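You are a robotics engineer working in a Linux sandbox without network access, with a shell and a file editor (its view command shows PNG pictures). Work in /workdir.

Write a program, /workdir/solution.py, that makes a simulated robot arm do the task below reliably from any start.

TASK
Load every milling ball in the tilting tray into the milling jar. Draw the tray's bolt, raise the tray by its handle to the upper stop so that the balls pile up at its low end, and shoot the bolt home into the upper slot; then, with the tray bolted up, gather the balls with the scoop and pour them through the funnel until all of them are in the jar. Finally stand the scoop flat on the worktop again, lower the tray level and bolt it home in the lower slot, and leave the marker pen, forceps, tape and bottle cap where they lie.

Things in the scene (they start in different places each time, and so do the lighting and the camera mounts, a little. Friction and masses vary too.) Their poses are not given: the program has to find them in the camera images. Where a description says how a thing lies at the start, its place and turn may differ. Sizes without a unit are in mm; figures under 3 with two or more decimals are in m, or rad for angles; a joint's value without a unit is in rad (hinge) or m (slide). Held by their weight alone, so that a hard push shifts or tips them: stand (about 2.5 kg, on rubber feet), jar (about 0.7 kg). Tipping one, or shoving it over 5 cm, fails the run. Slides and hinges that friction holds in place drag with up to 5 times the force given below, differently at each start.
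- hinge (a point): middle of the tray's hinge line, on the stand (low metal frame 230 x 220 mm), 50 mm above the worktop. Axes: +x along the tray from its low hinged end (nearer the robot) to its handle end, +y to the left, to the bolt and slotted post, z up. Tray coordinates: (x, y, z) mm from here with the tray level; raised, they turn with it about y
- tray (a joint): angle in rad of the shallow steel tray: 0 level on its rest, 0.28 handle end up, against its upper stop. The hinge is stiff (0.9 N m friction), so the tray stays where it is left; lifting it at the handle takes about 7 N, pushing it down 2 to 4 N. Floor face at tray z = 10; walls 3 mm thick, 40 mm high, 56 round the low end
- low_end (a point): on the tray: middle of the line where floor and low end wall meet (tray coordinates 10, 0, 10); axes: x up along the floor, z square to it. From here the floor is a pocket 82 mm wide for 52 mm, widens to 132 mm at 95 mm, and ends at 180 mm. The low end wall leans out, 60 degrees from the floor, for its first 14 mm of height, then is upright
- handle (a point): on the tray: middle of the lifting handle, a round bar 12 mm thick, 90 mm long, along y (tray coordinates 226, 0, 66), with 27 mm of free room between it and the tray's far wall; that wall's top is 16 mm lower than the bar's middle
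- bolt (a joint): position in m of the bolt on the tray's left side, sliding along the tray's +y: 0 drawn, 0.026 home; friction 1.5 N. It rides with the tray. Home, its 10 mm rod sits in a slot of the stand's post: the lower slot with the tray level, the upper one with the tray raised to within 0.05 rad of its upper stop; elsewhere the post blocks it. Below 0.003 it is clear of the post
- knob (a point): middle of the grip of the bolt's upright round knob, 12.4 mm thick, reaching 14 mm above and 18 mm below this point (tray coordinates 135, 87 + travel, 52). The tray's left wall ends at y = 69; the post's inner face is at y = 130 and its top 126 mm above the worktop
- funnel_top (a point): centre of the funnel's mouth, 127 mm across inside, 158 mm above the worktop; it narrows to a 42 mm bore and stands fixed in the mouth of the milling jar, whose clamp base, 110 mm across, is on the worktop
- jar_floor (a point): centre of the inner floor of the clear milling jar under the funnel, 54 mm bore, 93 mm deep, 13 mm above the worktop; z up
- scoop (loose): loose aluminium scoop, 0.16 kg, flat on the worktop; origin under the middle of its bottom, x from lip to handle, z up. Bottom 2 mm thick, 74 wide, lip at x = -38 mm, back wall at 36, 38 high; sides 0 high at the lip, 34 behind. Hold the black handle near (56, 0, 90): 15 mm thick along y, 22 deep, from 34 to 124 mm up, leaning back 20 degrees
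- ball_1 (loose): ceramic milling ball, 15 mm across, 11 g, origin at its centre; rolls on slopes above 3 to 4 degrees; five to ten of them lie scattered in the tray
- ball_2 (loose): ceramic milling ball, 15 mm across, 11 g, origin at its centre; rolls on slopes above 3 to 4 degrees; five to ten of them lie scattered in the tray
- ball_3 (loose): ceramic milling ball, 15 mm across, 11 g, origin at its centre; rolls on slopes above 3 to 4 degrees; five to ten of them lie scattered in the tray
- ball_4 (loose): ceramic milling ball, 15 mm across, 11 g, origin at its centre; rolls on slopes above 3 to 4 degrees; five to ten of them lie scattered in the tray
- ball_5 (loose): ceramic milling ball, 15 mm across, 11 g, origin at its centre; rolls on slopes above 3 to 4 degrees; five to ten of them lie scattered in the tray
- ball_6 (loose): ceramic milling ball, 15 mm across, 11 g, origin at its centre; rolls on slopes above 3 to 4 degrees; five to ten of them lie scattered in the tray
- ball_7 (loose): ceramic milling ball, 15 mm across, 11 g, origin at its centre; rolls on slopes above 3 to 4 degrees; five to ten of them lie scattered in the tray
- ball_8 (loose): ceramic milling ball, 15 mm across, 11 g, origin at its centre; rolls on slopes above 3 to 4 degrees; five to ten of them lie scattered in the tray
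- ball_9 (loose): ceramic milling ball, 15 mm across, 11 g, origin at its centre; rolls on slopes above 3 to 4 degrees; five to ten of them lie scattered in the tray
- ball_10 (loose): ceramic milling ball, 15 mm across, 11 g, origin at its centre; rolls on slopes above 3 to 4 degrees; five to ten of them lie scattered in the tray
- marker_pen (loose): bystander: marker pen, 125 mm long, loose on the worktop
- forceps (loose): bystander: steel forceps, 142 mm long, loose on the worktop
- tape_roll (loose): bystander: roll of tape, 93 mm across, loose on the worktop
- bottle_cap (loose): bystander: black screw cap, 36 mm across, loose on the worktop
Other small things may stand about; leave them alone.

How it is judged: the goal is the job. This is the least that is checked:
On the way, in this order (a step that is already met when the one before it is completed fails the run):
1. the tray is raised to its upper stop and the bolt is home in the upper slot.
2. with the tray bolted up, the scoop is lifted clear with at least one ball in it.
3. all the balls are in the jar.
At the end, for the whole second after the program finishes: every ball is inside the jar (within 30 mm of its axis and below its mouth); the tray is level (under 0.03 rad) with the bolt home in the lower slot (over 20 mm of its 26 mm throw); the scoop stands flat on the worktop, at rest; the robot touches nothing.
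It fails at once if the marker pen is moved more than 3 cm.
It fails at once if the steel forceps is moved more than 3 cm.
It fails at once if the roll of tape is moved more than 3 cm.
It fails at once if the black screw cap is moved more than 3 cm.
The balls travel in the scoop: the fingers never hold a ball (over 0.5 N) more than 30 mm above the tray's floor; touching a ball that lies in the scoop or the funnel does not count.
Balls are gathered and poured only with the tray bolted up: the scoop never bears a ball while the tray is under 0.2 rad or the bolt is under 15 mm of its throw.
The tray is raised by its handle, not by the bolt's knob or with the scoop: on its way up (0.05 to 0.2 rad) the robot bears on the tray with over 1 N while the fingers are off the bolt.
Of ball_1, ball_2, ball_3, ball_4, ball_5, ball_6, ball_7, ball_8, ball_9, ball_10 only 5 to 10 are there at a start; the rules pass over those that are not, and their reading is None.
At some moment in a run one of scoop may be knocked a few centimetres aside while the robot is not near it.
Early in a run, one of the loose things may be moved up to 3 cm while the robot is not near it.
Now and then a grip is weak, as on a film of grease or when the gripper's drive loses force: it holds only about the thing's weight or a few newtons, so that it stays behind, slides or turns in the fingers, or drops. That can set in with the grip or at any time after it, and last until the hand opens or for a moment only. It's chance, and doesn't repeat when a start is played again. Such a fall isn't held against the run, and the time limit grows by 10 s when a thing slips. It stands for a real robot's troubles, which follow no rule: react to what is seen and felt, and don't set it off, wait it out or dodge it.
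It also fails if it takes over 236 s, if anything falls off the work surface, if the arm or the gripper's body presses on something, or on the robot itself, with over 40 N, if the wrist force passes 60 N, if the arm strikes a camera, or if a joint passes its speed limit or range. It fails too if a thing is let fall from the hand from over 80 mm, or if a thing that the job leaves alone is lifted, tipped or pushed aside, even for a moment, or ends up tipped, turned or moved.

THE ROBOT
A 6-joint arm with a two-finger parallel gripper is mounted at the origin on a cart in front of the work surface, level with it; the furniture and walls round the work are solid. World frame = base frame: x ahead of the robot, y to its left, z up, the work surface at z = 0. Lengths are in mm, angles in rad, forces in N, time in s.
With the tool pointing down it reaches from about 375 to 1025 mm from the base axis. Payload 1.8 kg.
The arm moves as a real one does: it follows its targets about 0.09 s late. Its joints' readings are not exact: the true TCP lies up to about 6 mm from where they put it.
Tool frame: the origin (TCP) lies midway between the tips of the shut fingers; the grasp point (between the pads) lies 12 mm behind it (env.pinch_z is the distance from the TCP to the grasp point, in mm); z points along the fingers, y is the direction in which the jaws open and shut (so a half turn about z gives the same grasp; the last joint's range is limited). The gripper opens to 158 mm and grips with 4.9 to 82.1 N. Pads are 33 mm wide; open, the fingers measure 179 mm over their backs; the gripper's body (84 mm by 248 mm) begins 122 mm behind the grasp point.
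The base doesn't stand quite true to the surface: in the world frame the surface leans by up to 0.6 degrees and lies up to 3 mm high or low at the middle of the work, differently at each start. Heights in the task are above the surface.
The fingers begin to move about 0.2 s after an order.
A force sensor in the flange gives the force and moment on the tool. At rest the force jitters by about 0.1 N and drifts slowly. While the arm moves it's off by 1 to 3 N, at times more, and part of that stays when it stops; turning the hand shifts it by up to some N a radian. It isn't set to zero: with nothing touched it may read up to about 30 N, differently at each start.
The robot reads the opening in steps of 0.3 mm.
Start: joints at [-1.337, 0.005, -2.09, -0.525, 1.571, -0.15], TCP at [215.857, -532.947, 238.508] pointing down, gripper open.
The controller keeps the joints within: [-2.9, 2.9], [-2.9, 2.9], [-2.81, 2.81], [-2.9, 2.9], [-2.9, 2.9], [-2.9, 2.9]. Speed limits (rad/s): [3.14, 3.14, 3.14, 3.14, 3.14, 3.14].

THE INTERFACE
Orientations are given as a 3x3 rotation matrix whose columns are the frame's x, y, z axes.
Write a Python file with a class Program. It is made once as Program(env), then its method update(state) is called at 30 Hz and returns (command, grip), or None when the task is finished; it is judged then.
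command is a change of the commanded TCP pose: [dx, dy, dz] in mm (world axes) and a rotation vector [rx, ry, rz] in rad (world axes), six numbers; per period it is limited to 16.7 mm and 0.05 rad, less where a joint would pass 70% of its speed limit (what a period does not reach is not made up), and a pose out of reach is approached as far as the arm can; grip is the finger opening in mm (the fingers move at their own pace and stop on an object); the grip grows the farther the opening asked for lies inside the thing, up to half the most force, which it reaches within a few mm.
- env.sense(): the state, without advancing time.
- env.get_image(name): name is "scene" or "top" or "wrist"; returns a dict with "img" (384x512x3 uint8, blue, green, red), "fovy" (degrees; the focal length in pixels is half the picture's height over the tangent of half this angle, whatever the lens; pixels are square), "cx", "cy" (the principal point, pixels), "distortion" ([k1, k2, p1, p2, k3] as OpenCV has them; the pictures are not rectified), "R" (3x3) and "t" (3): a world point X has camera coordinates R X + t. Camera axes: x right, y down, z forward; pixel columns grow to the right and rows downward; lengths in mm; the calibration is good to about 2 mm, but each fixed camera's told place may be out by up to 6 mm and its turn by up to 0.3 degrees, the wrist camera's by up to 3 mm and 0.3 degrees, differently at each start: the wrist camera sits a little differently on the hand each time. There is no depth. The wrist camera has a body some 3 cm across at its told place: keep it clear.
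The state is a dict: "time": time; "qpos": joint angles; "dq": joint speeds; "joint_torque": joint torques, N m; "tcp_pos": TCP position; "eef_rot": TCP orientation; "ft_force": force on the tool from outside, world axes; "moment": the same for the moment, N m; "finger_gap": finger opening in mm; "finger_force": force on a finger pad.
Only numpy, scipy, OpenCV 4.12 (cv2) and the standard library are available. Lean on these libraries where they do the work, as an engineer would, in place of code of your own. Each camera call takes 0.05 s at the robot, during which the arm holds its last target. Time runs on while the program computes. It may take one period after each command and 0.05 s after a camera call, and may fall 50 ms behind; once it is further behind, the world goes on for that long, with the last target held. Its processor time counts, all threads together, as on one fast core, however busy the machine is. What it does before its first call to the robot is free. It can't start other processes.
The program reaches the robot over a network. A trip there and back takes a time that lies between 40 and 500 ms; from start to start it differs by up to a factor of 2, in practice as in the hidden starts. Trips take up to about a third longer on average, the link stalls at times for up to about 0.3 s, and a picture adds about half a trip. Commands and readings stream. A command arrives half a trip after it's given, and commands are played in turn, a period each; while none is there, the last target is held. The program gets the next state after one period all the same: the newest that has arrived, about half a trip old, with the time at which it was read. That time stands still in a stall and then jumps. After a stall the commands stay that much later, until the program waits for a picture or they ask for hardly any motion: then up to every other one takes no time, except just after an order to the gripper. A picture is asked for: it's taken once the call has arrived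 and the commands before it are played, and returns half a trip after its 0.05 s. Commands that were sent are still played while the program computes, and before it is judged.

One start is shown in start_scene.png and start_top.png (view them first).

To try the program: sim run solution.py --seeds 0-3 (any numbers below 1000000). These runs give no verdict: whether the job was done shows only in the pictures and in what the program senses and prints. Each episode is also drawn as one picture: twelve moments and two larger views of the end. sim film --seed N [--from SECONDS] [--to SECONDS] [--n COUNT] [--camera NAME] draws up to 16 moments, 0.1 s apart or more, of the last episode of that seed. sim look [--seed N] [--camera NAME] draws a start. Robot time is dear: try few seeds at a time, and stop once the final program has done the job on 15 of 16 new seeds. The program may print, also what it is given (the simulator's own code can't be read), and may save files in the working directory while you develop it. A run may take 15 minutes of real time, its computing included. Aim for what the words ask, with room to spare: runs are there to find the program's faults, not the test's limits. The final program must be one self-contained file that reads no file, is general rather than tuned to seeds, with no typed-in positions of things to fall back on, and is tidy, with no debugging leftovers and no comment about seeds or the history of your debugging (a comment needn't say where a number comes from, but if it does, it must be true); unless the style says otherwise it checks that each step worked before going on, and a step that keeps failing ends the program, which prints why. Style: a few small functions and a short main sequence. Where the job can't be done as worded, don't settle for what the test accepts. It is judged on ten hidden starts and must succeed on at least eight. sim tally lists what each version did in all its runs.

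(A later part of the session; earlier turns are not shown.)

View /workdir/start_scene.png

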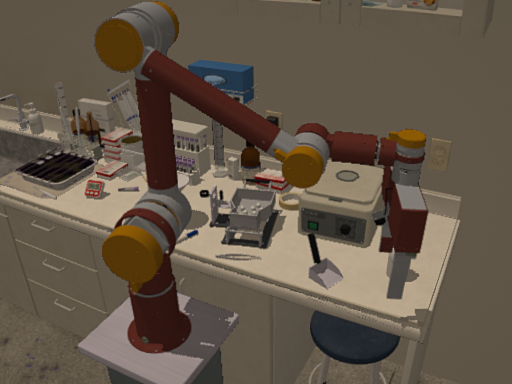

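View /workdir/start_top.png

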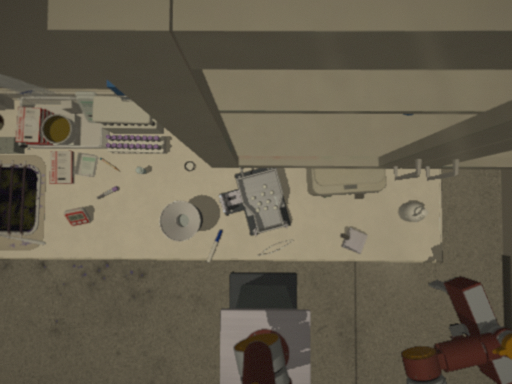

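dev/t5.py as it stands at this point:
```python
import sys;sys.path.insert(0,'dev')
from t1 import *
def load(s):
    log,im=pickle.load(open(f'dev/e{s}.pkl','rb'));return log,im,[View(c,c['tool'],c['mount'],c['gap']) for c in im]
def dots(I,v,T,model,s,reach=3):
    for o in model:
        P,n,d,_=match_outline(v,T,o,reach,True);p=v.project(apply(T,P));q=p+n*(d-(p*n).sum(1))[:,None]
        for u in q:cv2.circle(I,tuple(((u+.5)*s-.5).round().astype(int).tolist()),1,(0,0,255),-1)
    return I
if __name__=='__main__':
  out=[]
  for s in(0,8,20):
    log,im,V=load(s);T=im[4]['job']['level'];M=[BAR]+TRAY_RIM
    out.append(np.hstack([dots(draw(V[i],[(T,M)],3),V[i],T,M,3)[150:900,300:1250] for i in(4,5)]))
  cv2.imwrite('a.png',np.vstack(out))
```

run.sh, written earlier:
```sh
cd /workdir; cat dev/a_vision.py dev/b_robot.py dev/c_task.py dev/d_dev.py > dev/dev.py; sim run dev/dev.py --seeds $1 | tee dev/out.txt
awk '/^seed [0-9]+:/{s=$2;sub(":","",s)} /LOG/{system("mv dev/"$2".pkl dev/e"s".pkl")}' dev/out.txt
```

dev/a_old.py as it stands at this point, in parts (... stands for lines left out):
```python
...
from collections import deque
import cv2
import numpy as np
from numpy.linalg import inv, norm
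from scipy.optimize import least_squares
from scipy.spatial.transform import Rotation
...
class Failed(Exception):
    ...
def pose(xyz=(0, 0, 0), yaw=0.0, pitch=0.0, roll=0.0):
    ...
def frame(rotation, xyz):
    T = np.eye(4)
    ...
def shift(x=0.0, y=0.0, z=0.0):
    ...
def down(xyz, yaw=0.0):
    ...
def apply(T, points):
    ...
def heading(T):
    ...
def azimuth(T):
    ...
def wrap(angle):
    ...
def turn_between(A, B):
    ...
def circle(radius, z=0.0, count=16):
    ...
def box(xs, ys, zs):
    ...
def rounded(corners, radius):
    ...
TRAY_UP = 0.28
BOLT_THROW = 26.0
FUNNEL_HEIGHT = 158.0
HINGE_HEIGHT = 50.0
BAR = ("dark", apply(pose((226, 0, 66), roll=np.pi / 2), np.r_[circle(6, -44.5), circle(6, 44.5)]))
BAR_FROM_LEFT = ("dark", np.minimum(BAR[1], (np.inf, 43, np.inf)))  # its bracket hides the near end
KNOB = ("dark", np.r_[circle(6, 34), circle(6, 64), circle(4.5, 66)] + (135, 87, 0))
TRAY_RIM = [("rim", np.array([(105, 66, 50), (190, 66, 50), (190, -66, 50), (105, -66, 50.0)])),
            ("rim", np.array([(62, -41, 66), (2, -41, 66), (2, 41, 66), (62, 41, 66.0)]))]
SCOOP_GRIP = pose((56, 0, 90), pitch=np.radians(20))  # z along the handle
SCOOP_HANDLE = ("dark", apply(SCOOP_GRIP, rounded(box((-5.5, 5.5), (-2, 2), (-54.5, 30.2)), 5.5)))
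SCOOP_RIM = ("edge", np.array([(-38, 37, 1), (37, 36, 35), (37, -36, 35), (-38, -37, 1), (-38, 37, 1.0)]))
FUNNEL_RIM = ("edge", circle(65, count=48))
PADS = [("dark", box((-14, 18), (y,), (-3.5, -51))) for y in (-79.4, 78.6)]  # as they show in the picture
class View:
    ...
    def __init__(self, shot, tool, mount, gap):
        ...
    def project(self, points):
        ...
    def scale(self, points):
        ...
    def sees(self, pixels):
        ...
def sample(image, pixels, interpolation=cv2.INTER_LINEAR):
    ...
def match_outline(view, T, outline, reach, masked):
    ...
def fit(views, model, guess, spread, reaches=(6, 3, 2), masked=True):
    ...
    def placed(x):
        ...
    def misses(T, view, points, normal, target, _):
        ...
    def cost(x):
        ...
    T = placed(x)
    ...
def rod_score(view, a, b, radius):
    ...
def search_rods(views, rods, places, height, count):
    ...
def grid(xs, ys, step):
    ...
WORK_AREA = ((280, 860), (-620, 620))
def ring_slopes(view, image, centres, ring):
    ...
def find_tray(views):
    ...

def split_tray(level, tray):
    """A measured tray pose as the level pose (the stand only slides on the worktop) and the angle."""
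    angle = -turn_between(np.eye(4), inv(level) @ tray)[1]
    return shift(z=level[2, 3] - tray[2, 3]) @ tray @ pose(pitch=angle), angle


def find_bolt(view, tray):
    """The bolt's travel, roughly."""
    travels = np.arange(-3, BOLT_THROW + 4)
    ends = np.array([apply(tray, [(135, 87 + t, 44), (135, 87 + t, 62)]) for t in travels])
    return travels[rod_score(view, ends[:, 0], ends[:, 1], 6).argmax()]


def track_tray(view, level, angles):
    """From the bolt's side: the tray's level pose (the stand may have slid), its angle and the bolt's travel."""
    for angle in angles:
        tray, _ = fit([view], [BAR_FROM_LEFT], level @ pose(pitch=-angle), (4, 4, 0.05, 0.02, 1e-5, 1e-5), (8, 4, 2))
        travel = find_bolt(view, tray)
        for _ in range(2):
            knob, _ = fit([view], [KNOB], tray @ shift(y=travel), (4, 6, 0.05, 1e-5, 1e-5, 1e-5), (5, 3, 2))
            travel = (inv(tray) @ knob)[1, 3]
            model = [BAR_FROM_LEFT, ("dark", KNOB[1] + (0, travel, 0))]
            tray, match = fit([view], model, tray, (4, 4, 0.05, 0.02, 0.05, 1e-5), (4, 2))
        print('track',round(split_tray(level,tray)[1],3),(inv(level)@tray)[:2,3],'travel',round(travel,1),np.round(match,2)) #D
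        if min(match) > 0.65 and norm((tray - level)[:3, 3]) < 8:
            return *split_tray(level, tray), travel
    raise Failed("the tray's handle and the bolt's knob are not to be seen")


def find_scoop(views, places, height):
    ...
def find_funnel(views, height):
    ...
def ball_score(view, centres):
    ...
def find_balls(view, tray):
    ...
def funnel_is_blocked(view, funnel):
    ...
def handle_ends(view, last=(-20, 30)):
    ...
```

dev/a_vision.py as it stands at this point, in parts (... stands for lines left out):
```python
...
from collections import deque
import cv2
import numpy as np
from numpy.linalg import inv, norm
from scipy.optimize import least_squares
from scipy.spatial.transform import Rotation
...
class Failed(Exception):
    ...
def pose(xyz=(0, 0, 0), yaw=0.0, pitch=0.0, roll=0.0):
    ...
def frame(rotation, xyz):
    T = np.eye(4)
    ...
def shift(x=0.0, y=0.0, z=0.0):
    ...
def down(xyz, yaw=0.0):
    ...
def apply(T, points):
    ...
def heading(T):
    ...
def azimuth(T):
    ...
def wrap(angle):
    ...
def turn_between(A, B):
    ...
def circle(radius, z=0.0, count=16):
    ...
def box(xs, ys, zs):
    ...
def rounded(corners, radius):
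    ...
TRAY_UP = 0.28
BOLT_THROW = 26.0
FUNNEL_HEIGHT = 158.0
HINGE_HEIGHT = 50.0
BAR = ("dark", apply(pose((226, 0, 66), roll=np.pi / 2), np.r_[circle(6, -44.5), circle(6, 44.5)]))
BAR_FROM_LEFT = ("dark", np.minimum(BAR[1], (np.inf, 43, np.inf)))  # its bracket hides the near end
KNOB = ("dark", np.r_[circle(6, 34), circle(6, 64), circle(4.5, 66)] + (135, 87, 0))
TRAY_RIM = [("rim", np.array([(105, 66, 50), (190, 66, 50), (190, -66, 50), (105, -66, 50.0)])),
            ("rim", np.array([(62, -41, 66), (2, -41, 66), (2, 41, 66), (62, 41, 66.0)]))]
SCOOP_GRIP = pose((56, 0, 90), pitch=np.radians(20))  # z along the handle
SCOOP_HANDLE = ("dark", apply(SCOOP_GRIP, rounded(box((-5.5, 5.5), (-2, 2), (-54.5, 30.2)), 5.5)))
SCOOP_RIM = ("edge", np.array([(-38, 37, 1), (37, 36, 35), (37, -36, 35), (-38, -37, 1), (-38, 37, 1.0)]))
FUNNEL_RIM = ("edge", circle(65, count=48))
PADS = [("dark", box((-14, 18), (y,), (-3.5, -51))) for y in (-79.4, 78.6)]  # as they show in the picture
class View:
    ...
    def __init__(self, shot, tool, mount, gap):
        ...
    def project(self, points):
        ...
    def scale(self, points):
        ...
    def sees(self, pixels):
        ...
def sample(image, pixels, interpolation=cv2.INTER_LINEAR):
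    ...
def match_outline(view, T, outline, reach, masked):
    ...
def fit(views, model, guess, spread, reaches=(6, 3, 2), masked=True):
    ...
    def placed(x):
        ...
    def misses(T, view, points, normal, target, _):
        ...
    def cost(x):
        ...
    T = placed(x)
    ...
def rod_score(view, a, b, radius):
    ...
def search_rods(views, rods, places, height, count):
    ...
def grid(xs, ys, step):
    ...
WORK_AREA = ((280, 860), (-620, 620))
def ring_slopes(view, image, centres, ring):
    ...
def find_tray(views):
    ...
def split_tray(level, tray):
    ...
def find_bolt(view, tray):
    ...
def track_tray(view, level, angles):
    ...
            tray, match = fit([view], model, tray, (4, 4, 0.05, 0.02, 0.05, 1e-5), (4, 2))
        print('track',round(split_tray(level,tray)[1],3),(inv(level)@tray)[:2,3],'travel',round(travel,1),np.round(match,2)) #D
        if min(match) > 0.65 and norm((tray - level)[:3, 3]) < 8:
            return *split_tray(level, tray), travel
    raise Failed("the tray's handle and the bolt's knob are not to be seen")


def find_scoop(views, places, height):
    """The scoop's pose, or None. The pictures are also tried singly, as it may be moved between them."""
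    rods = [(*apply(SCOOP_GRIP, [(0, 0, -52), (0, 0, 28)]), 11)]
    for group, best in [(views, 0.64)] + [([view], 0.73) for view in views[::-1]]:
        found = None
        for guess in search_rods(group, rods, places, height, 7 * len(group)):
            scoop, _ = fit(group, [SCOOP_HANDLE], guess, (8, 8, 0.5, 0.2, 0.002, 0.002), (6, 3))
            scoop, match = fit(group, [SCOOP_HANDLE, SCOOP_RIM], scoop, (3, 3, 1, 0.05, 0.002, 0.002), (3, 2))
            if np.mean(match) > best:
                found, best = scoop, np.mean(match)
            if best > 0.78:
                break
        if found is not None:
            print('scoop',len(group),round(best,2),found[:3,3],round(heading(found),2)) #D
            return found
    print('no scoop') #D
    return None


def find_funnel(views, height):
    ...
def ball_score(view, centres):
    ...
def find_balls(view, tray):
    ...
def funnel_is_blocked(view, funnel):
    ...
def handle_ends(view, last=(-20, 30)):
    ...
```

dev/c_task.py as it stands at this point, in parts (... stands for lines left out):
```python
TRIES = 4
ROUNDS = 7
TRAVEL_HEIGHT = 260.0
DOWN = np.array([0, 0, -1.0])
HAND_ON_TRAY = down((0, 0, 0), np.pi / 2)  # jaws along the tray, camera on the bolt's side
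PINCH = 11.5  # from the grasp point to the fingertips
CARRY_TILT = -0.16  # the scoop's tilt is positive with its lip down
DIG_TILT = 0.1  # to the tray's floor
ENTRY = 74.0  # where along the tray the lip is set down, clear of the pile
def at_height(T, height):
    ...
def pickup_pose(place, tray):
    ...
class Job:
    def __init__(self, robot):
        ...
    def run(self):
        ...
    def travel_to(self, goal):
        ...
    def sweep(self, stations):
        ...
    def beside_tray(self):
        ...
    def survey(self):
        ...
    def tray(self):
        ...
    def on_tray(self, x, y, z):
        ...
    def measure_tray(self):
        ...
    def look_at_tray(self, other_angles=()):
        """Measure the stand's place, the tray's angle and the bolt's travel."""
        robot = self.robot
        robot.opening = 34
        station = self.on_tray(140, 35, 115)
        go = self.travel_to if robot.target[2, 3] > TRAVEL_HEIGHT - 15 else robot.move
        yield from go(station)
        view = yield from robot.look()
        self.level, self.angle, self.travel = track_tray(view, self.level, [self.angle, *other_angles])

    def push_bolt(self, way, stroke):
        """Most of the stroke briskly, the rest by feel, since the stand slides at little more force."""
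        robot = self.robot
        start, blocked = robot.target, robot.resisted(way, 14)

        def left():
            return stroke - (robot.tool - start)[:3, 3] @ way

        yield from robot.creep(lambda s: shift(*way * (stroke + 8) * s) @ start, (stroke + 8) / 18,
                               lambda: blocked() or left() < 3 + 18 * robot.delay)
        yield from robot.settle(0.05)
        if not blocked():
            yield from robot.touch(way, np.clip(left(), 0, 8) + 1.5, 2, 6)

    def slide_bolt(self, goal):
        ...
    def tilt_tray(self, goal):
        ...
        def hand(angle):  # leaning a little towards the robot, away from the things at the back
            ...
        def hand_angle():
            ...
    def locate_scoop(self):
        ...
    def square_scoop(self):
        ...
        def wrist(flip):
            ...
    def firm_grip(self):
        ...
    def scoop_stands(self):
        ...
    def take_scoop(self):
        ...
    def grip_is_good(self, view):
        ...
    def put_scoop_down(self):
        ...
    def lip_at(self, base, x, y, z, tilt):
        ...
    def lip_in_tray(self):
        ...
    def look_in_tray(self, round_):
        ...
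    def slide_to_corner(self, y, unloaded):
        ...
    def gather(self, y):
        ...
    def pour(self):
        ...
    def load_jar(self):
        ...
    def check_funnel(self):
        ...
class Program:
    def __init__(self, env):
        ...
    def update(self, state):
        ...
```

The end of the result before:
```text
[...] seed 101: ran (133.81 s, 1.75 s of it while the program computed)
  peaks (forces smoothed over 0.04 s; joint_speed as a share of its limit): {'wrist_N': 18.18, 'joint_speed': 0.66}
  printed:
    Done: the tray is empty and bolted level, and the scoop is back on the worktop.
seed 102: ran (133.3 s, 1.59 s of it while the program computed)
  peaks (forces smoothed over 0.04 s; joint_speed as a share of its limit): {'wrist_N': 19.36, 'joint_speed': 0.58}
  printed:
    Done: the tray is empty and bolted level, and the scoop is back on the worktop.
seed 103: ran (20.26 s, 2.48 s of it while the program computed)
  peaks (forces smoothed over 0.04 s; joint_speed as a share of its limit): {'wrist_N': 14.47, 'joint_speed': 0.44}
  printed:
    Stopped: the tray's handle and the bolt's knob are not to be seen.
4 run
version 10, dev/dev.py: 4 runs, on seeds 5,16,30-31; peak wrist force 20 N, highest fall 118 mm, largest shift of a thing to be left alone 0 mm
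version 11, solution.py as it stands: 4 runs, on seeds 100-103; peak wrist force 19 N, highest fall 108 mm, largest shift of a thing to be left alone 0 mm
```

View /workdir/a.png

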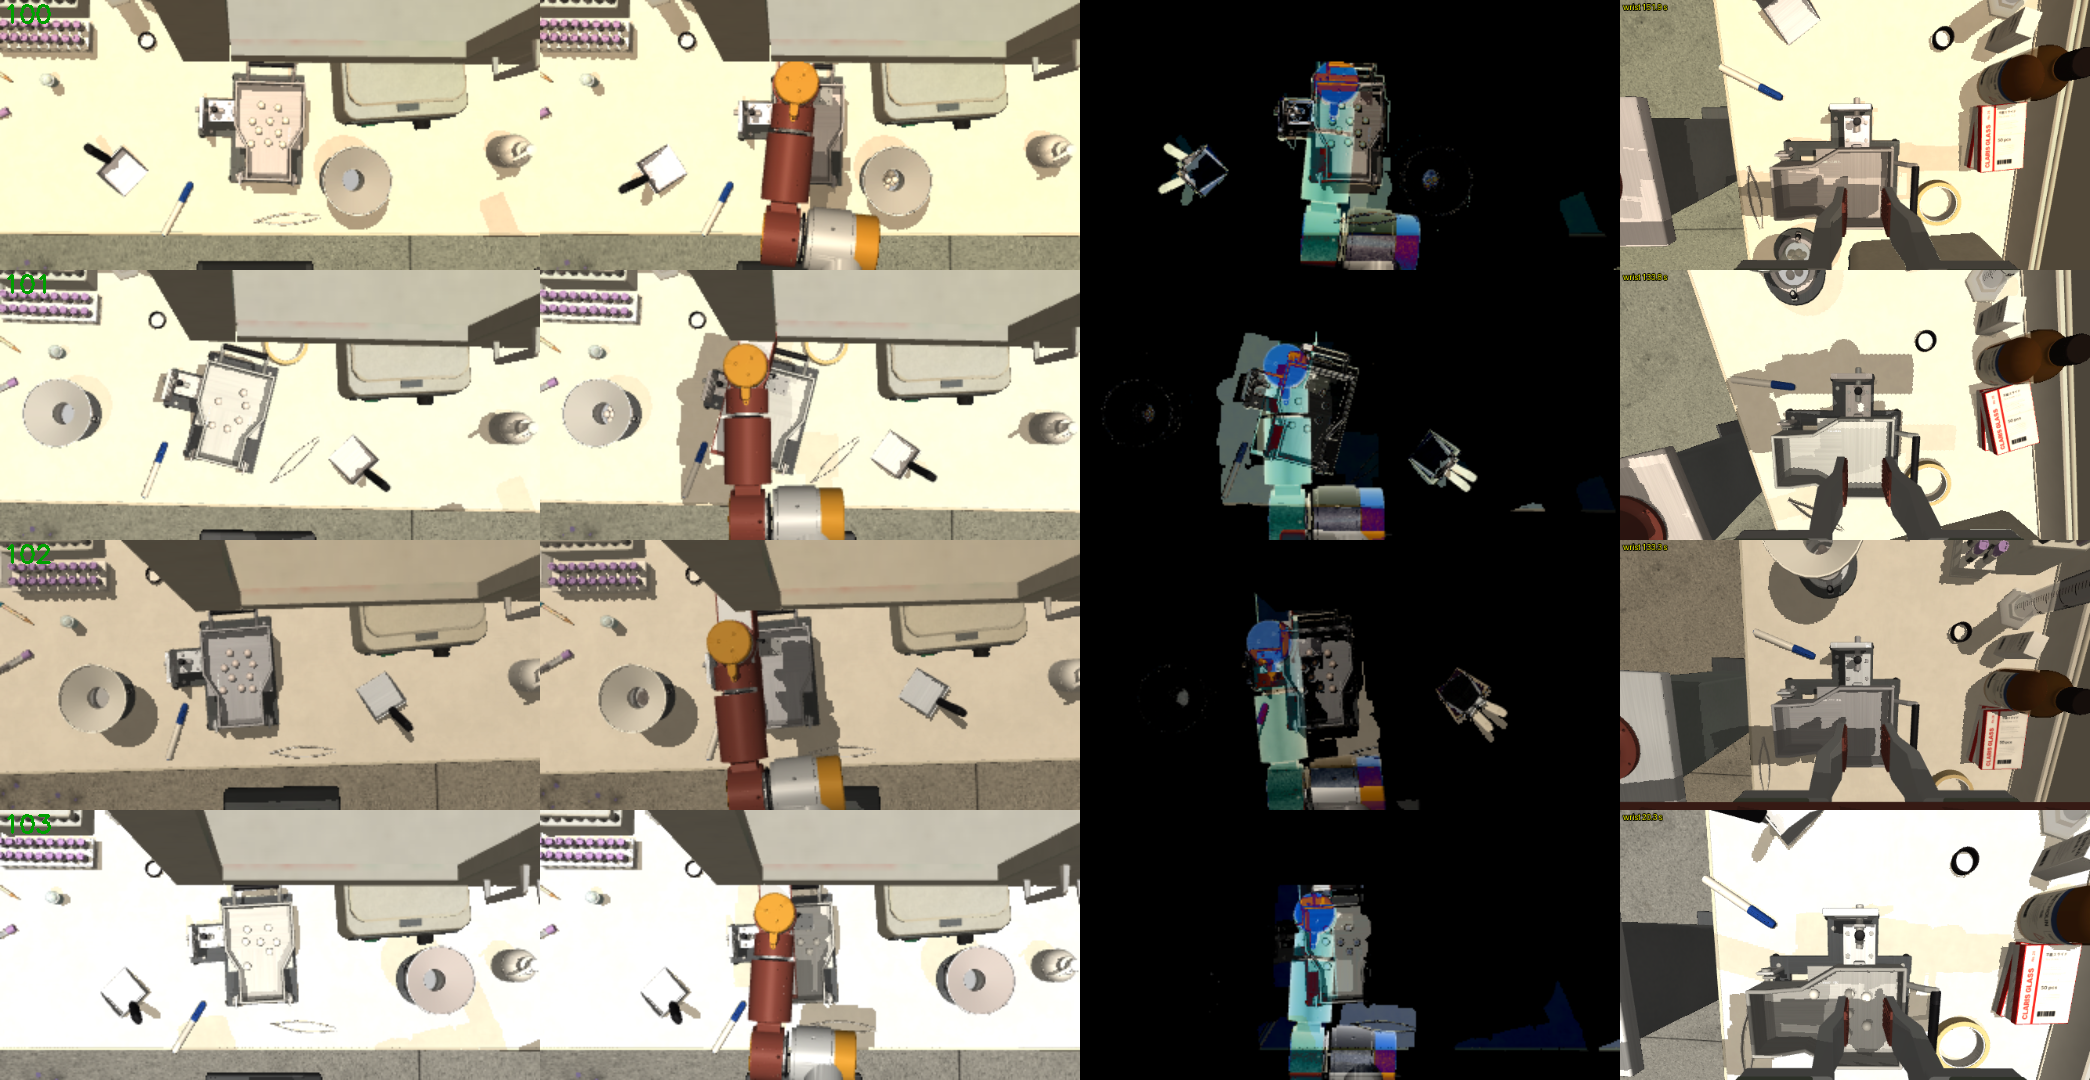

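```bash
cd /workdir; sh dev/run.sh 103 >/dev/null; cat dev/out.txt | head -30; cat > dev/t20.py <<'E'
import sys;sys.path.insert(0,'dev')
from t5 import *
log,im,V=load(103);T=im[7]['job']['level'];M=[BAR]+TRAY_RIM
M2=[BAR_FROM_LEFT,("dark", KNOB[1] + (0, 24, 0))]
cv2.imwrite('a.png',np.vstack([np.hstack([dots(draw(V[i],[(T,M)],2),V[i],T,M,2) for i in(5,6)]),np.hstack([dots(draw(V[7],[(T,M2)],2),V[7],T,M2,2,5),draw(V[7],[],2)])]))
E
python3 dev/t20.py
```

View /workdir/a.png

```text
seed 103: ran (135.57 s, 3.49 s of it while the program computed)
  peaks (forces smoothed over 0.04 s; joint_speed as a share of its limit): {'wrist_N': 17.07, 'joint_speed': 0.66}
  printed:
    LOG r20411
    tray [0.91 0.83 0.59]
    funnel [ 475.007 -326.054  154.537] 1.4045028912428978 0.4541632986217535 [0.8240469208211144]
    scoop 4 0.76 [443.868 305.859  -0.093] -2.32
    level [432.86   12.034  51.667] 0.06 [0.99 1.   0.88] touch 0.5
    track 0.001 [-0.25   0.036] travel 21.9 [0.96 1.  ]
    track -0.0 [ 0.102 -0.001] travel 0.0 [0.96 0.81]
    hand angle 0.283 True
    track 0.281 [-1.134  0.402] travel -0.1 [1.   0.95]
    track 0.288 [-2.248  0.471] travel 25.7 [1. 1.]
    scoop 2 0.81 [424.947 366.373   2.065] -2.71
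    along [-0.018 -1.688] -0.017 [0.63 0.69]
    61.1917 seat [-22  26] 21.84
    in tray 0.276 [-0.13  -0.384] [1.   0.89 0.72]
    balls [-19.0, -2.0, 13.0, -33.0, 29.0] 1.0
    75.2 floor 0.5 y 0.0 corner [-1.098  0.16   0.953]
    in tray 0.267 [-0.013 -0.314] [1.   0.83 0.8 ]
    balls [23.0] 0.44
    put 0.0
    along [-2.792 -2.658] -0.004 [0.61 0.69]
    throat 0.3733503199715266
    track 0.274 [-0.226  0.172] travel 26.1 [0.98 1.  ]
    track 0.278 [-0.52  -0.412] travel -0.2 [1.   0.95]
    hand angle 0.002 True
    track 0.002 [0.38  0.107] travel -0.2 [0.98 0.9 ]
    track 0.011 [-0.853 -0.195] travel 20.9 [0.98 0.5 ]
    STOPPED the tray's handle and the bolt's knob are not to be seen
```

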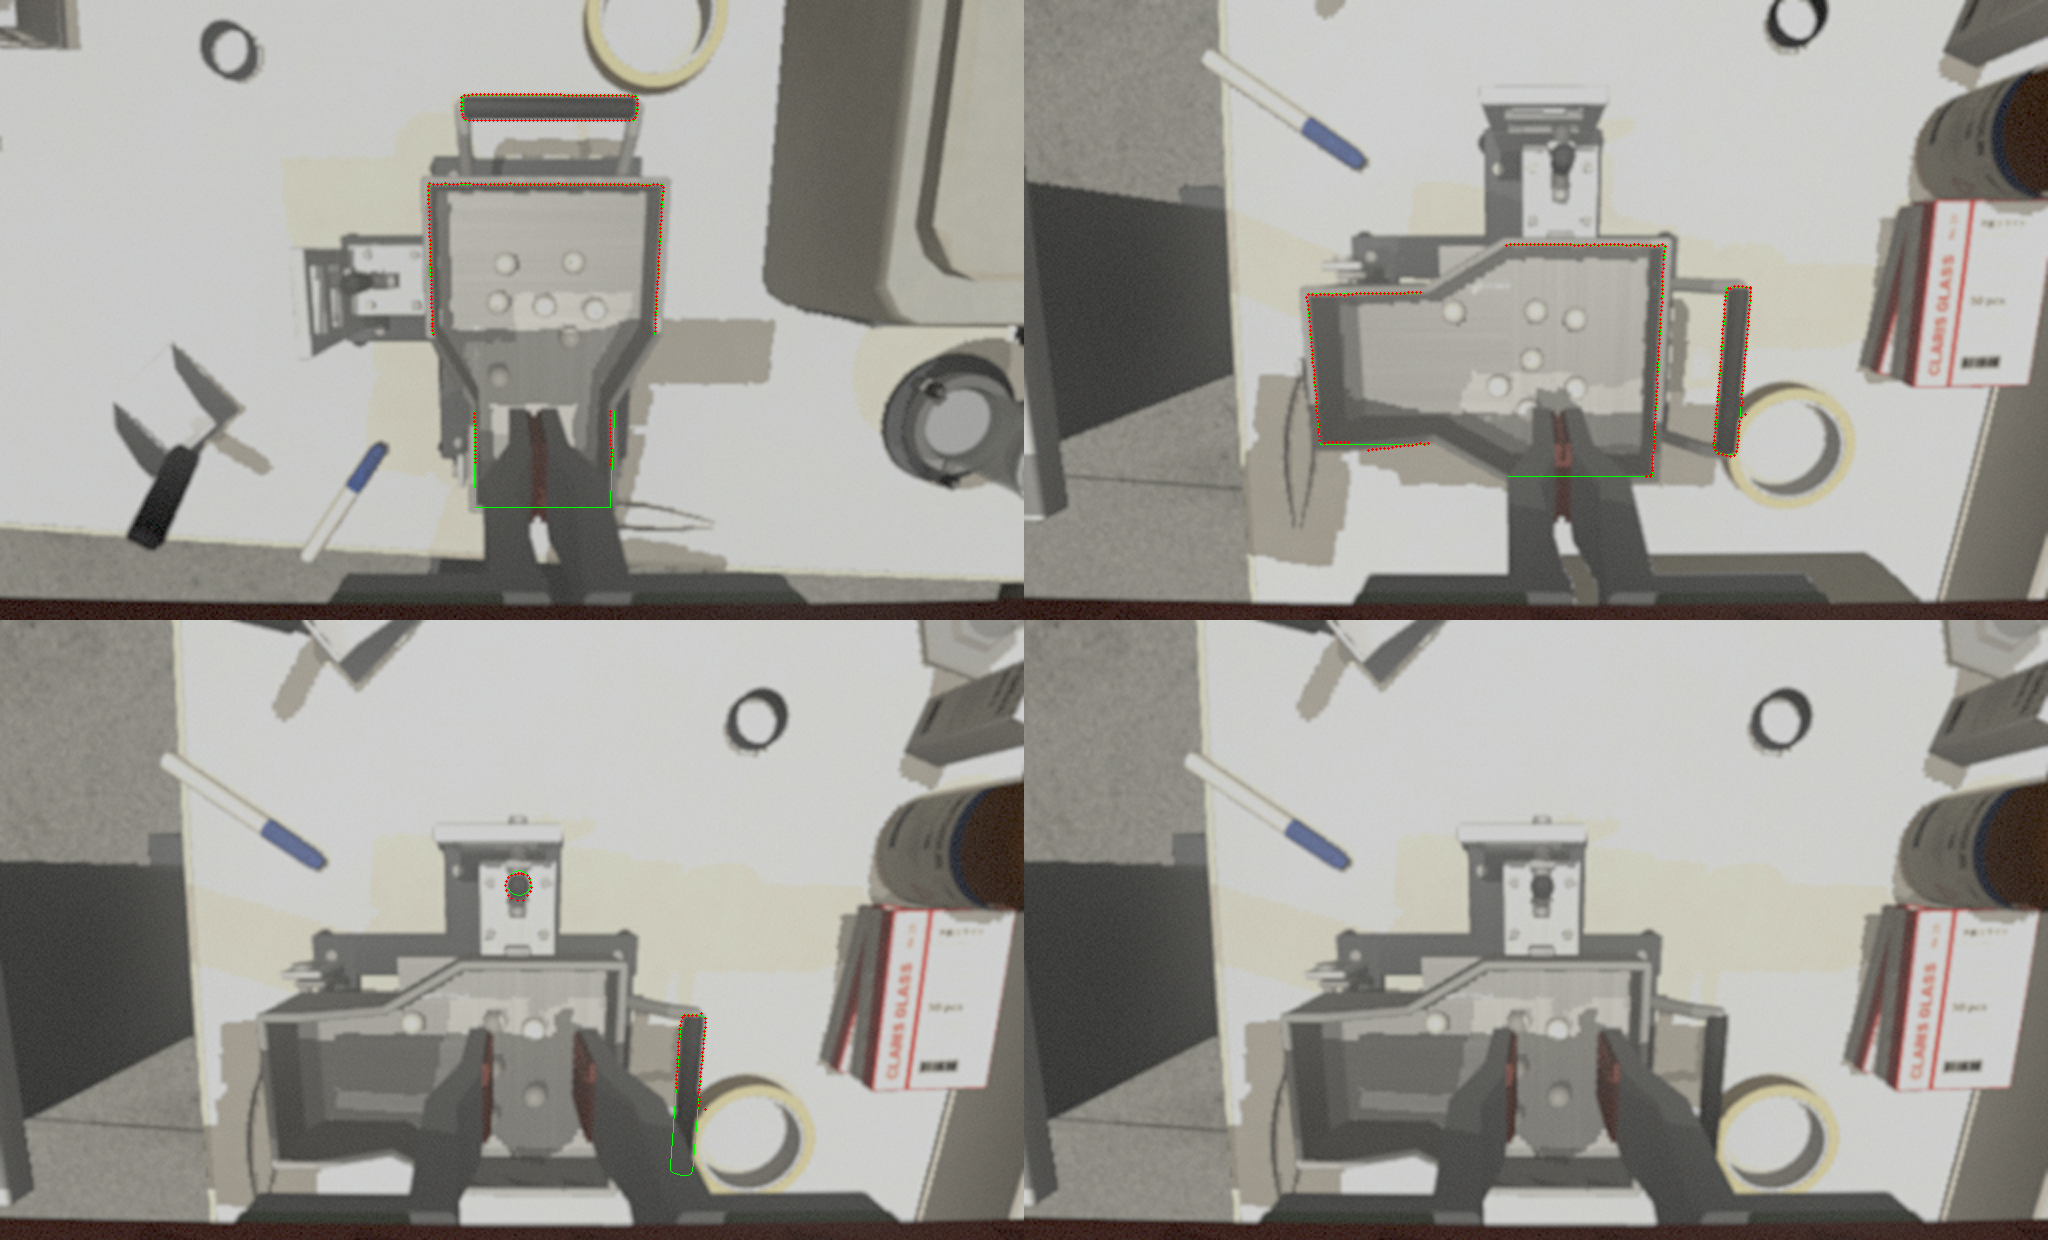

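```bash
cd /workdir; cp dev/a_vision.py dev/a_old.py; python3 - <<'E'
p='dev/a_vision.py';s=open(p).read()
old=s[s.index("def find_bolt("):s.index("def track_tray(")]
new='''def find_bolt(view, tray):
    """The bolt's travel: where along its slide the knob's outline matches best."""
    fits = [fit([view], [KNOB], tray @ shift(y=travel), (4, 6, 0.05, 1e-5, 1e-5, 1e-5), (4, 3, 2))
            for travel in np.linspace(0, BOLT_THROW, 8)]
    knob, _ = max(fits, key=lambda result: result[1])
    print('   ',[(round((inv(tray)@k)[1,3],1),round(m[0],2)) for k,m in fits]) #D
    return (inv(tray) @ knob)[1, 3]


'''
s=s.replace(old,new);open(p,'w').write(s)
E
cat > dev/t21.py <<'E'
import sys;sys.path.insert(0,'dev')
from t5 import *
import a_old,a_vision,io,contextlib
for s in (103,2,5,6,7,9,10,12,16,30,31,3,4,22,28,11,25):
    log,im,V=load(s);R=[]
    for i,(c,v) in enumerate(zip(im,V)):
        j=c['job']
        if abs(c['gap']-34)<2 and 'level' in j:
            r=[]
            for m in(a_old,a_vision):
                b=io.StringIO()
                with contextlib.redirect_stdout(b):
                    try:x=round(m.track_tray(v,j['level'],[float(j['angle']),.23])[2],1)
                    except m.Failed:x=None
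                r.append(x)
            L=b.getvalue().split('\n');fits=eval(L[0]);good=max(m for t,m in fits);bad=max([m for t,m in fits if x is None or abs(t-x)>2.5]+[0])
            R.append(f'{r[0]}/{r[1]}({good},{bad})')
    print(s,' '.join(R))
E
time python3 dev/t21.py
```

```text
103 21.9/22.2(1.0,0.8) 0.0/0.1(0.81,0.7) -0.1/-0.0(0.95,0.75) 25.7/25.7(1.0,0.75) 26.1/26.0(1.0,0.75) -0.2/-0.3(0.95,0.75) -0.2/0.0(0.9,0.8) None/26.0(0.9,0.8)
2 22.1/22.1(1.0,0.9) 0.0/0.0(1.0,0.9) -0.1/-0.1(1.0,0.65) 26.0/26.0(1.0,0.65) 26.1/26.3(0.9,0.65) -0.7/-0.6(1.0,0.6) -0.4/-0.4(1.0,0.75) 25.8/26.0(1.0,0.8)
5 22.4/22.5(1.0,0.8) -0.4/-0.4(1.0,0.7) -0.0/-0.0(1.0,0.75) 26.2/26.2(1.0,0.8) 26.6/26.7(1.0,0.8) -0.1/-0.1(1.0,0.65) -0.6/-0.5(1.0,0.65) 25.6/25.5(1.0,0.7)
6 23.2/23.2(1.0,0.8) -0.1/-0.1(1.0,0.8) 0.5/0.5(1.0,0.75) 24.8/24.8(1.0,0.65) 24.9/24.9(1.0,0.55) -0.4/-0.3(1.0,0.75) 0.1/0.1(1.0,0.7) 26.4/26.5(1.0,0.7)
7 22.9/22.9(1.0,0.8) 0.4/0.4(1.0,0.8) 0.2/0.3(1.0,0.7) 26.1/26.2(0.95,0.75) 26.6/26.5(1.0,0.75) 0.1/0.1(1.0,0.75) 0.2/0.2(1.0,0.75) 26.2/26.3(1.0,0.7)
9 24.9/24.9(1.0,0.7) -0.6/-0.6(0.95,0.7) -0.4/-0.3(1.0,0.7) 25.5/25.5(1.0,0.7) 26.2/26.1(1.0,0.75) -0.6/-0.5(1.0,0.7) -0.6/-0.5(0.9,0.85) 25.6/25.6(1.0,0.75)
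10 25.5/25.6(1.0,0.8) -0.5/-0.4(1.0,0.75) -0.4/-0.3(1.0,0.6) 25.7/25.8(1.0,0.75) 26.0/26.1(1.0,0.65) -0.9/-0.8(1.0,0.8) -0.7/-0.7(1.0,0.8) 25.6/25.7(1.0,0.8)
12 24.6/24.7(0.95,0.85) -0.2/-0.2(1.0,0.7) 0.3/0.2(1.0,0.9) 26.2/26.2(1.0,0.8) 26.5/26.5(1.0,0.75) -0.4/-0.3(1.0,0.75) -0.2/-0.2(1.0,0.75) 26.1/25.9(1.0,0.75)
16 24.6/24.9(0.9,0.7) -0.8/-0.9(1.0,0.75) -0.2/-0.2(1.0,0.7) 25.7/25.7(1.0,0.5) 25.7/25.8(0.9,0.65) -0.9/-0.9(1.0,0.65) -0.2/-0.1(1.0,0.8) 25.5/25.7(1.0,0.75)
30 26.0/26.0(1.0,0.7) -0.2/-0.2(0.95,0.6) 0.3/0.3(1.0,0.65) 26.0/26.1(1.0,0.7) 26.7/26.8(1.0,0.7) -0.1/-0.2(1.0,0.65) 0.1/-0.1(1.0,0.65) 26.3/26.2(1.0,0.6)
31 23.6/23.7(1.0,0.8) -0.0/0.0(1.0,0.7) -0.2/-0.2(0.95,0.7) 25.6/25.7(1.0,0.6) 26.7/26.7(1.0,0.7) 0.3/0.3(1.0,0.8) 0.1/0.1(1.0,0.75) 26.3/26.3(1.0,0.65)
3 25.7/15.2(0.85,0.8) -0.5/-0.5(0.9,0.7) -0.6/-0.6(1.0,0.8) 24.4/24.5(1.0,0.8) 25.7/25.9(0.95,0.75) -1.0/-1.0(1.0,0.8) -1.4/-1.4(0.86,0.8) 24.3/24.5(1.0,0.85)
4 22.8/22.8(1.0,0.85) -0.6/-0.6(1.0,0.75) -0.2/-0.1(1.0,0.8) 26.2/26.2(1.0,0.75) 25.8/25.7(1.0,0.8) -0.1/-0.0(0.95,0.8) -0.8/-0.8(1.0,0.75) 25.0/25.2(1.0,0.8)
22 24.5/24.6(1.0,0.8) -0.1/-0.1(1.0,0.75) -0.0/0.0(0.95,0.75) 25.3/25.4(1.0,0.75) 25.1/25.1(1.0,0.75) -0.5/-0.4(1.0,0.8) -0.2/-0.2(1.0,0.7) 25.8/25.9(1.0,0.75)
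28 25.3/25.3(1.0,0.7) -0.6/-0.6(1.0,0.75) -0.5/-0.5(1.0,0.7) 25.4/25.5(1.0,0.75) 26.6/26.7(1.0,0.7) -0.3/-0.3(1.0,0.75) -0.2/-0.2(1.0,0.75) 25.1/25.2(1.0,0.8)
11 23.0/23.0(1.0,0.65) -0.2/-0.2(1.0,0.65) -0.5/-0.4(1.0,0.7) 25.4/25.5(1.0,0.7) 26.0/26.0(1.0,0.7) 0.8/0.8(1.0,0.7) 1.4/1.4(1.0,0.7) 25.4/25.5(1.0,0.7)
25 22.8/22.8(1.0,0.6) -0.1/-0.1(1.0,0.7) -0.1/-0.1(1.0,0.65) 25.8/25.8(1.0,0.45) 25.9/26.0(1.0,0.5) -0.7/-0.7(1.0,0.65) -0.3/-0.3(1.0,0.6) 25.6/25.6(1.0,0.55)

real	0m57.438s
user	0m57.230s
sys	0m0.402s
```

```bash
cd /workdir; cat > dev/t22.py <<'E'
import sys;sys.path.insert(0,'dev')
from t5 import *
import a_old,io,contextlib,pickle
D=[]
for s in (103,2,5,6,7,9,10,12,16,30,31,3,4,22,28,11,25):
    log,im,V=load(s)
    for i,(c,v) in enumerate(zip(im,V)):
        j=c['job']
        if abs(c['gap']-34)<2 and 'level' in j:
            with contextlib.redirect_stdout(io.StringIO()):
                try:x=a_old.track_tray(v,j['level'],[float(j['angle']),.23])[2]
                except a_old.Failed:x=26
            tray, _ = fit([v], [BAR_FROM_LEFT], j['level'] @ pose(pitch=-float(j['angle'])), (4, 4, 0.05, 0.02, 1e-5, 1e-5), (8, 4, 2))
            R=[]
            for t in np.linspace(0,26,8):
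                k,m=fit([v], [KNOB], tray @ shift(y=t), (4, 6, 0.05, 1e-5, 1e-5, 1e-5), (4, 3, 2))
                a,b=apply(k,[(135,87,44),(135,87,62)])
                ins=sample(v.log,v.project(apply(k,circle(3.5,60)+(135,87,0)))[None]).mean()
                R.append(((inv(tray)@k)[1,3]-x,m[0],rod_score(v,a[None],b[None],6)[0],-ins))
            D.append((s,i,np.array(R)))
pickle.dump(D,open('dev/knob.pkl','wb'))
for w in [(1,0,0),(0,1,0),(0,0,1),(1,1,0),(1,0,1),(1,0,2),(1,1,1)]:
    M=[]
    for s,i,R in D:
        q=R[:,1:]@w;g=abs(R[:,0])<1.5;b=abs(R[:,0])>2.5
        M.append((round((q[g].max() if g.any() else -9)-q[b].max(),2),s,i))
    print(w,sorted(M)[:5],np.median([m[0] for m in M]))
E
python3 dev/t22.py
```

```text
(1, 0, 0) [(-0.05, 3, 6), (0.05, 9, 24), (0.06, 3, 22), (0.1, 2, 7), (0.1, 2, 8)] 0.25
(0, 1, 0) [(-0.44, 103, 25), (-0.07, 103, 7), (0.09, 10, 9), (0.1, 2, 22), (0.1, 22, 6)] 0.74
(0, 0, 1) [(0.13, 103, 25), (0.14, 103, 7), (0.44, 9, 24), (0.48, 9, 10), (0.49, 9, 7)] 0.86
(1, 1, 0) [(-0.24, 103, 25), (0.28, 103, 7), (0.36, 2, 22), (0.41, 3, 6), (0.49, 10, 9)] 1.07
(1, 0, 1) [(0.33, 103, 25), (0.49, 103, 7), (0.54, 9, 24), (0.68, 103, 8), (0.75, 3, 6)] 1.25
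(1, 0, 2) [(0.47, 103, 25), (0.64, 103, 7), (0.98, 9, 24), (1.25, 103, 8), (1.28, 2, 22)] 2.11
(1, 1, 1) [(-0.11, 103, 25), (0.42, 103, 7), (0.86, 2, 22), (1.12, 10, 9), (1.13, 22, 6)] 2.02
```

```bash
cd /workdir; python3 - <<'E'
p='dev/a_vision.py';s=open(p).read()
old=s[s.index("def find_bolt("):s.index("def find_scoop(")]
new='''def find_bolt(view, tray):
    """The bolt's travel: where along its slide a dark spot best matches the knob's outline."""
    def merit(result):
        knob, match = result
        return match[0] - sample(view.log, view.project(apply(knob @ shift(135, 87), circle(3.5, 60)))[None]).mean()

    knob, _ = max((fit([view], [KNOB], tray @ shift(y=travel), (4, 6, 0.05, 1e-5, 1e-5, 1e-5), (4, 3, 2))
                   for travel in np.linspace(0, BOLT_THROW, 8)), key=merit)
    return (inv(tray) @ knob)[1, 3]


def track_tray(view, level, angles):
    """The tray's level pose (the stand may have slid), its angle and the bolt's travel; None if not seen."""
    for angle in angles:
        guess = level @ pose(pitch=-angle)
        tray, _ = fit([view], [BAR_FROM_LEFT], guess, (4, 4, 0.05, 0.02, 1e-5, 1e-5), (8, 4, 2))
        for _ in range(2):
            travel = find_bolt(view, tray)
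            model = [BAR_FROM_LEFT, ("dark", KNOB[1] + (0, travel, 0))]
            tray, match = fit([view], model, tray, (4, 4, 0.05, 0.02, 0.05, 1e-5), (4, 2))
        print('track',round(split_tray(level,tray)[1],3),(inv(level)@tray)[:2,3],'travel',round(travel,1),np.round(match,2)) #D
        if min(match) > 0.65 and norm((tray - level)[:3, 3]) < 8:
            return *split_tray(level, tray), travel
    return None


'''
s=s.replace(old,new);open(p,'w').write(s)
p='dev/c_task.py';s=open(p).read()
old=s[s.index("        station = self.on_tray(140, 35, 115)"):s.index("    def push_bolt")]
new='''        for x, y in ((140, 35), (128, 55), (132, 15)):  # sheen can spoil a single view
            go = self.travel_to if robot.target[2, 3] > TRAVEL_HEIGHT - 15 else robot.move
            yield from go(self.on_tray(x, y, 115))
            seen = track_tray((yield from robot.look()), self.level, [self.angle, *other_angles])
            if seen:
                self.level, self.angle, self.travel = seen
                return
        raise Failed("the tray's handle and the bolt's knob are not to be seen")

'''
s=s.replace(old,new);open(p,'w').write(s)
E
cat > dev/t21.py <<'E'
import sys;sys.path.insert(0,'dev')
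from t5 import *
import a_old,a_vision,io,contextlib
worst=0
for s in (103,2,5,6,7,9,10,12,16,30,31,3,4,22,28,11,25):
    log,im,V=load(s)
    for i,(c,v) in enumerate(zip(im,V)):
        j=c['job']
        if abs(c['gap']-34)<2 and 'level' in j:
            with contextlib.redirect_stdout(io.StringIO()):
                try:a=a_old.track_tray(v,j['level'],[float(j['angle']),.23])
                except a_old.Failed:a=None
                t=time.process_time();b=a_vision.track_tray(v,j['level'],[float(j['angle']),.23]);worst=max(worst,time.process_time()-t)
            if a is None or b is None or abs(a[2]-b[2])>.5 or abs(a[1]-b[1])>.004:print(s,i,a and a[1:],b and b[1:])
print(worst)
out=[]
for s in (103,9,5,6,16,30):
    log,im,V=load(s);M=[SCOOP_HANDLE,SCOOP_RIM]
    i=[i for i,c in enumerate(im) if abs(c['gap']-44)<2][0];T=im[i+1]['job']['scoop']
    out.append(dots(draw(V[i],[(T,M)],3),V[i],T,M,3)[100:750,450:1130])
cv2.imwrite('a.png',np.vstack([np.hstack(out[:3]),np.hstack(out[3:])]))
E
python3 dev/t21.py
```

View /workdir/a.png

```text
103 10 (0.28751325550961915, 25.743954987088546) (0.289813254824035, 25.026424143952404)
103 25 None (0.0049415405117632875, 26.045339497639535)
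9 23 (0.26852858567332794, -0.5911671961314084) (0.26622784161805646, -0.08905275924578859)
12 25 (0.005709943482188726, 26.068066969271428) (0.007837589804253475, 25.55911631665134)
16 7 (0.014139193101757291, 24.638464271126537) (0.012084782321201942, 25.44945375365907)
16 8 (0.01879771653789797, -0.8010684012314471) (0.016081428210406368, -0.1401429426075822)
4 6 (0.0013200051902461866, 22.772661450094404) (0.0036679915853840175, 22.02115702764877)
4 22 (0.2656543338337754, 25.781257137884438) (0.26719318317169877, 25.214831584277476)
0.5055361390000002
```

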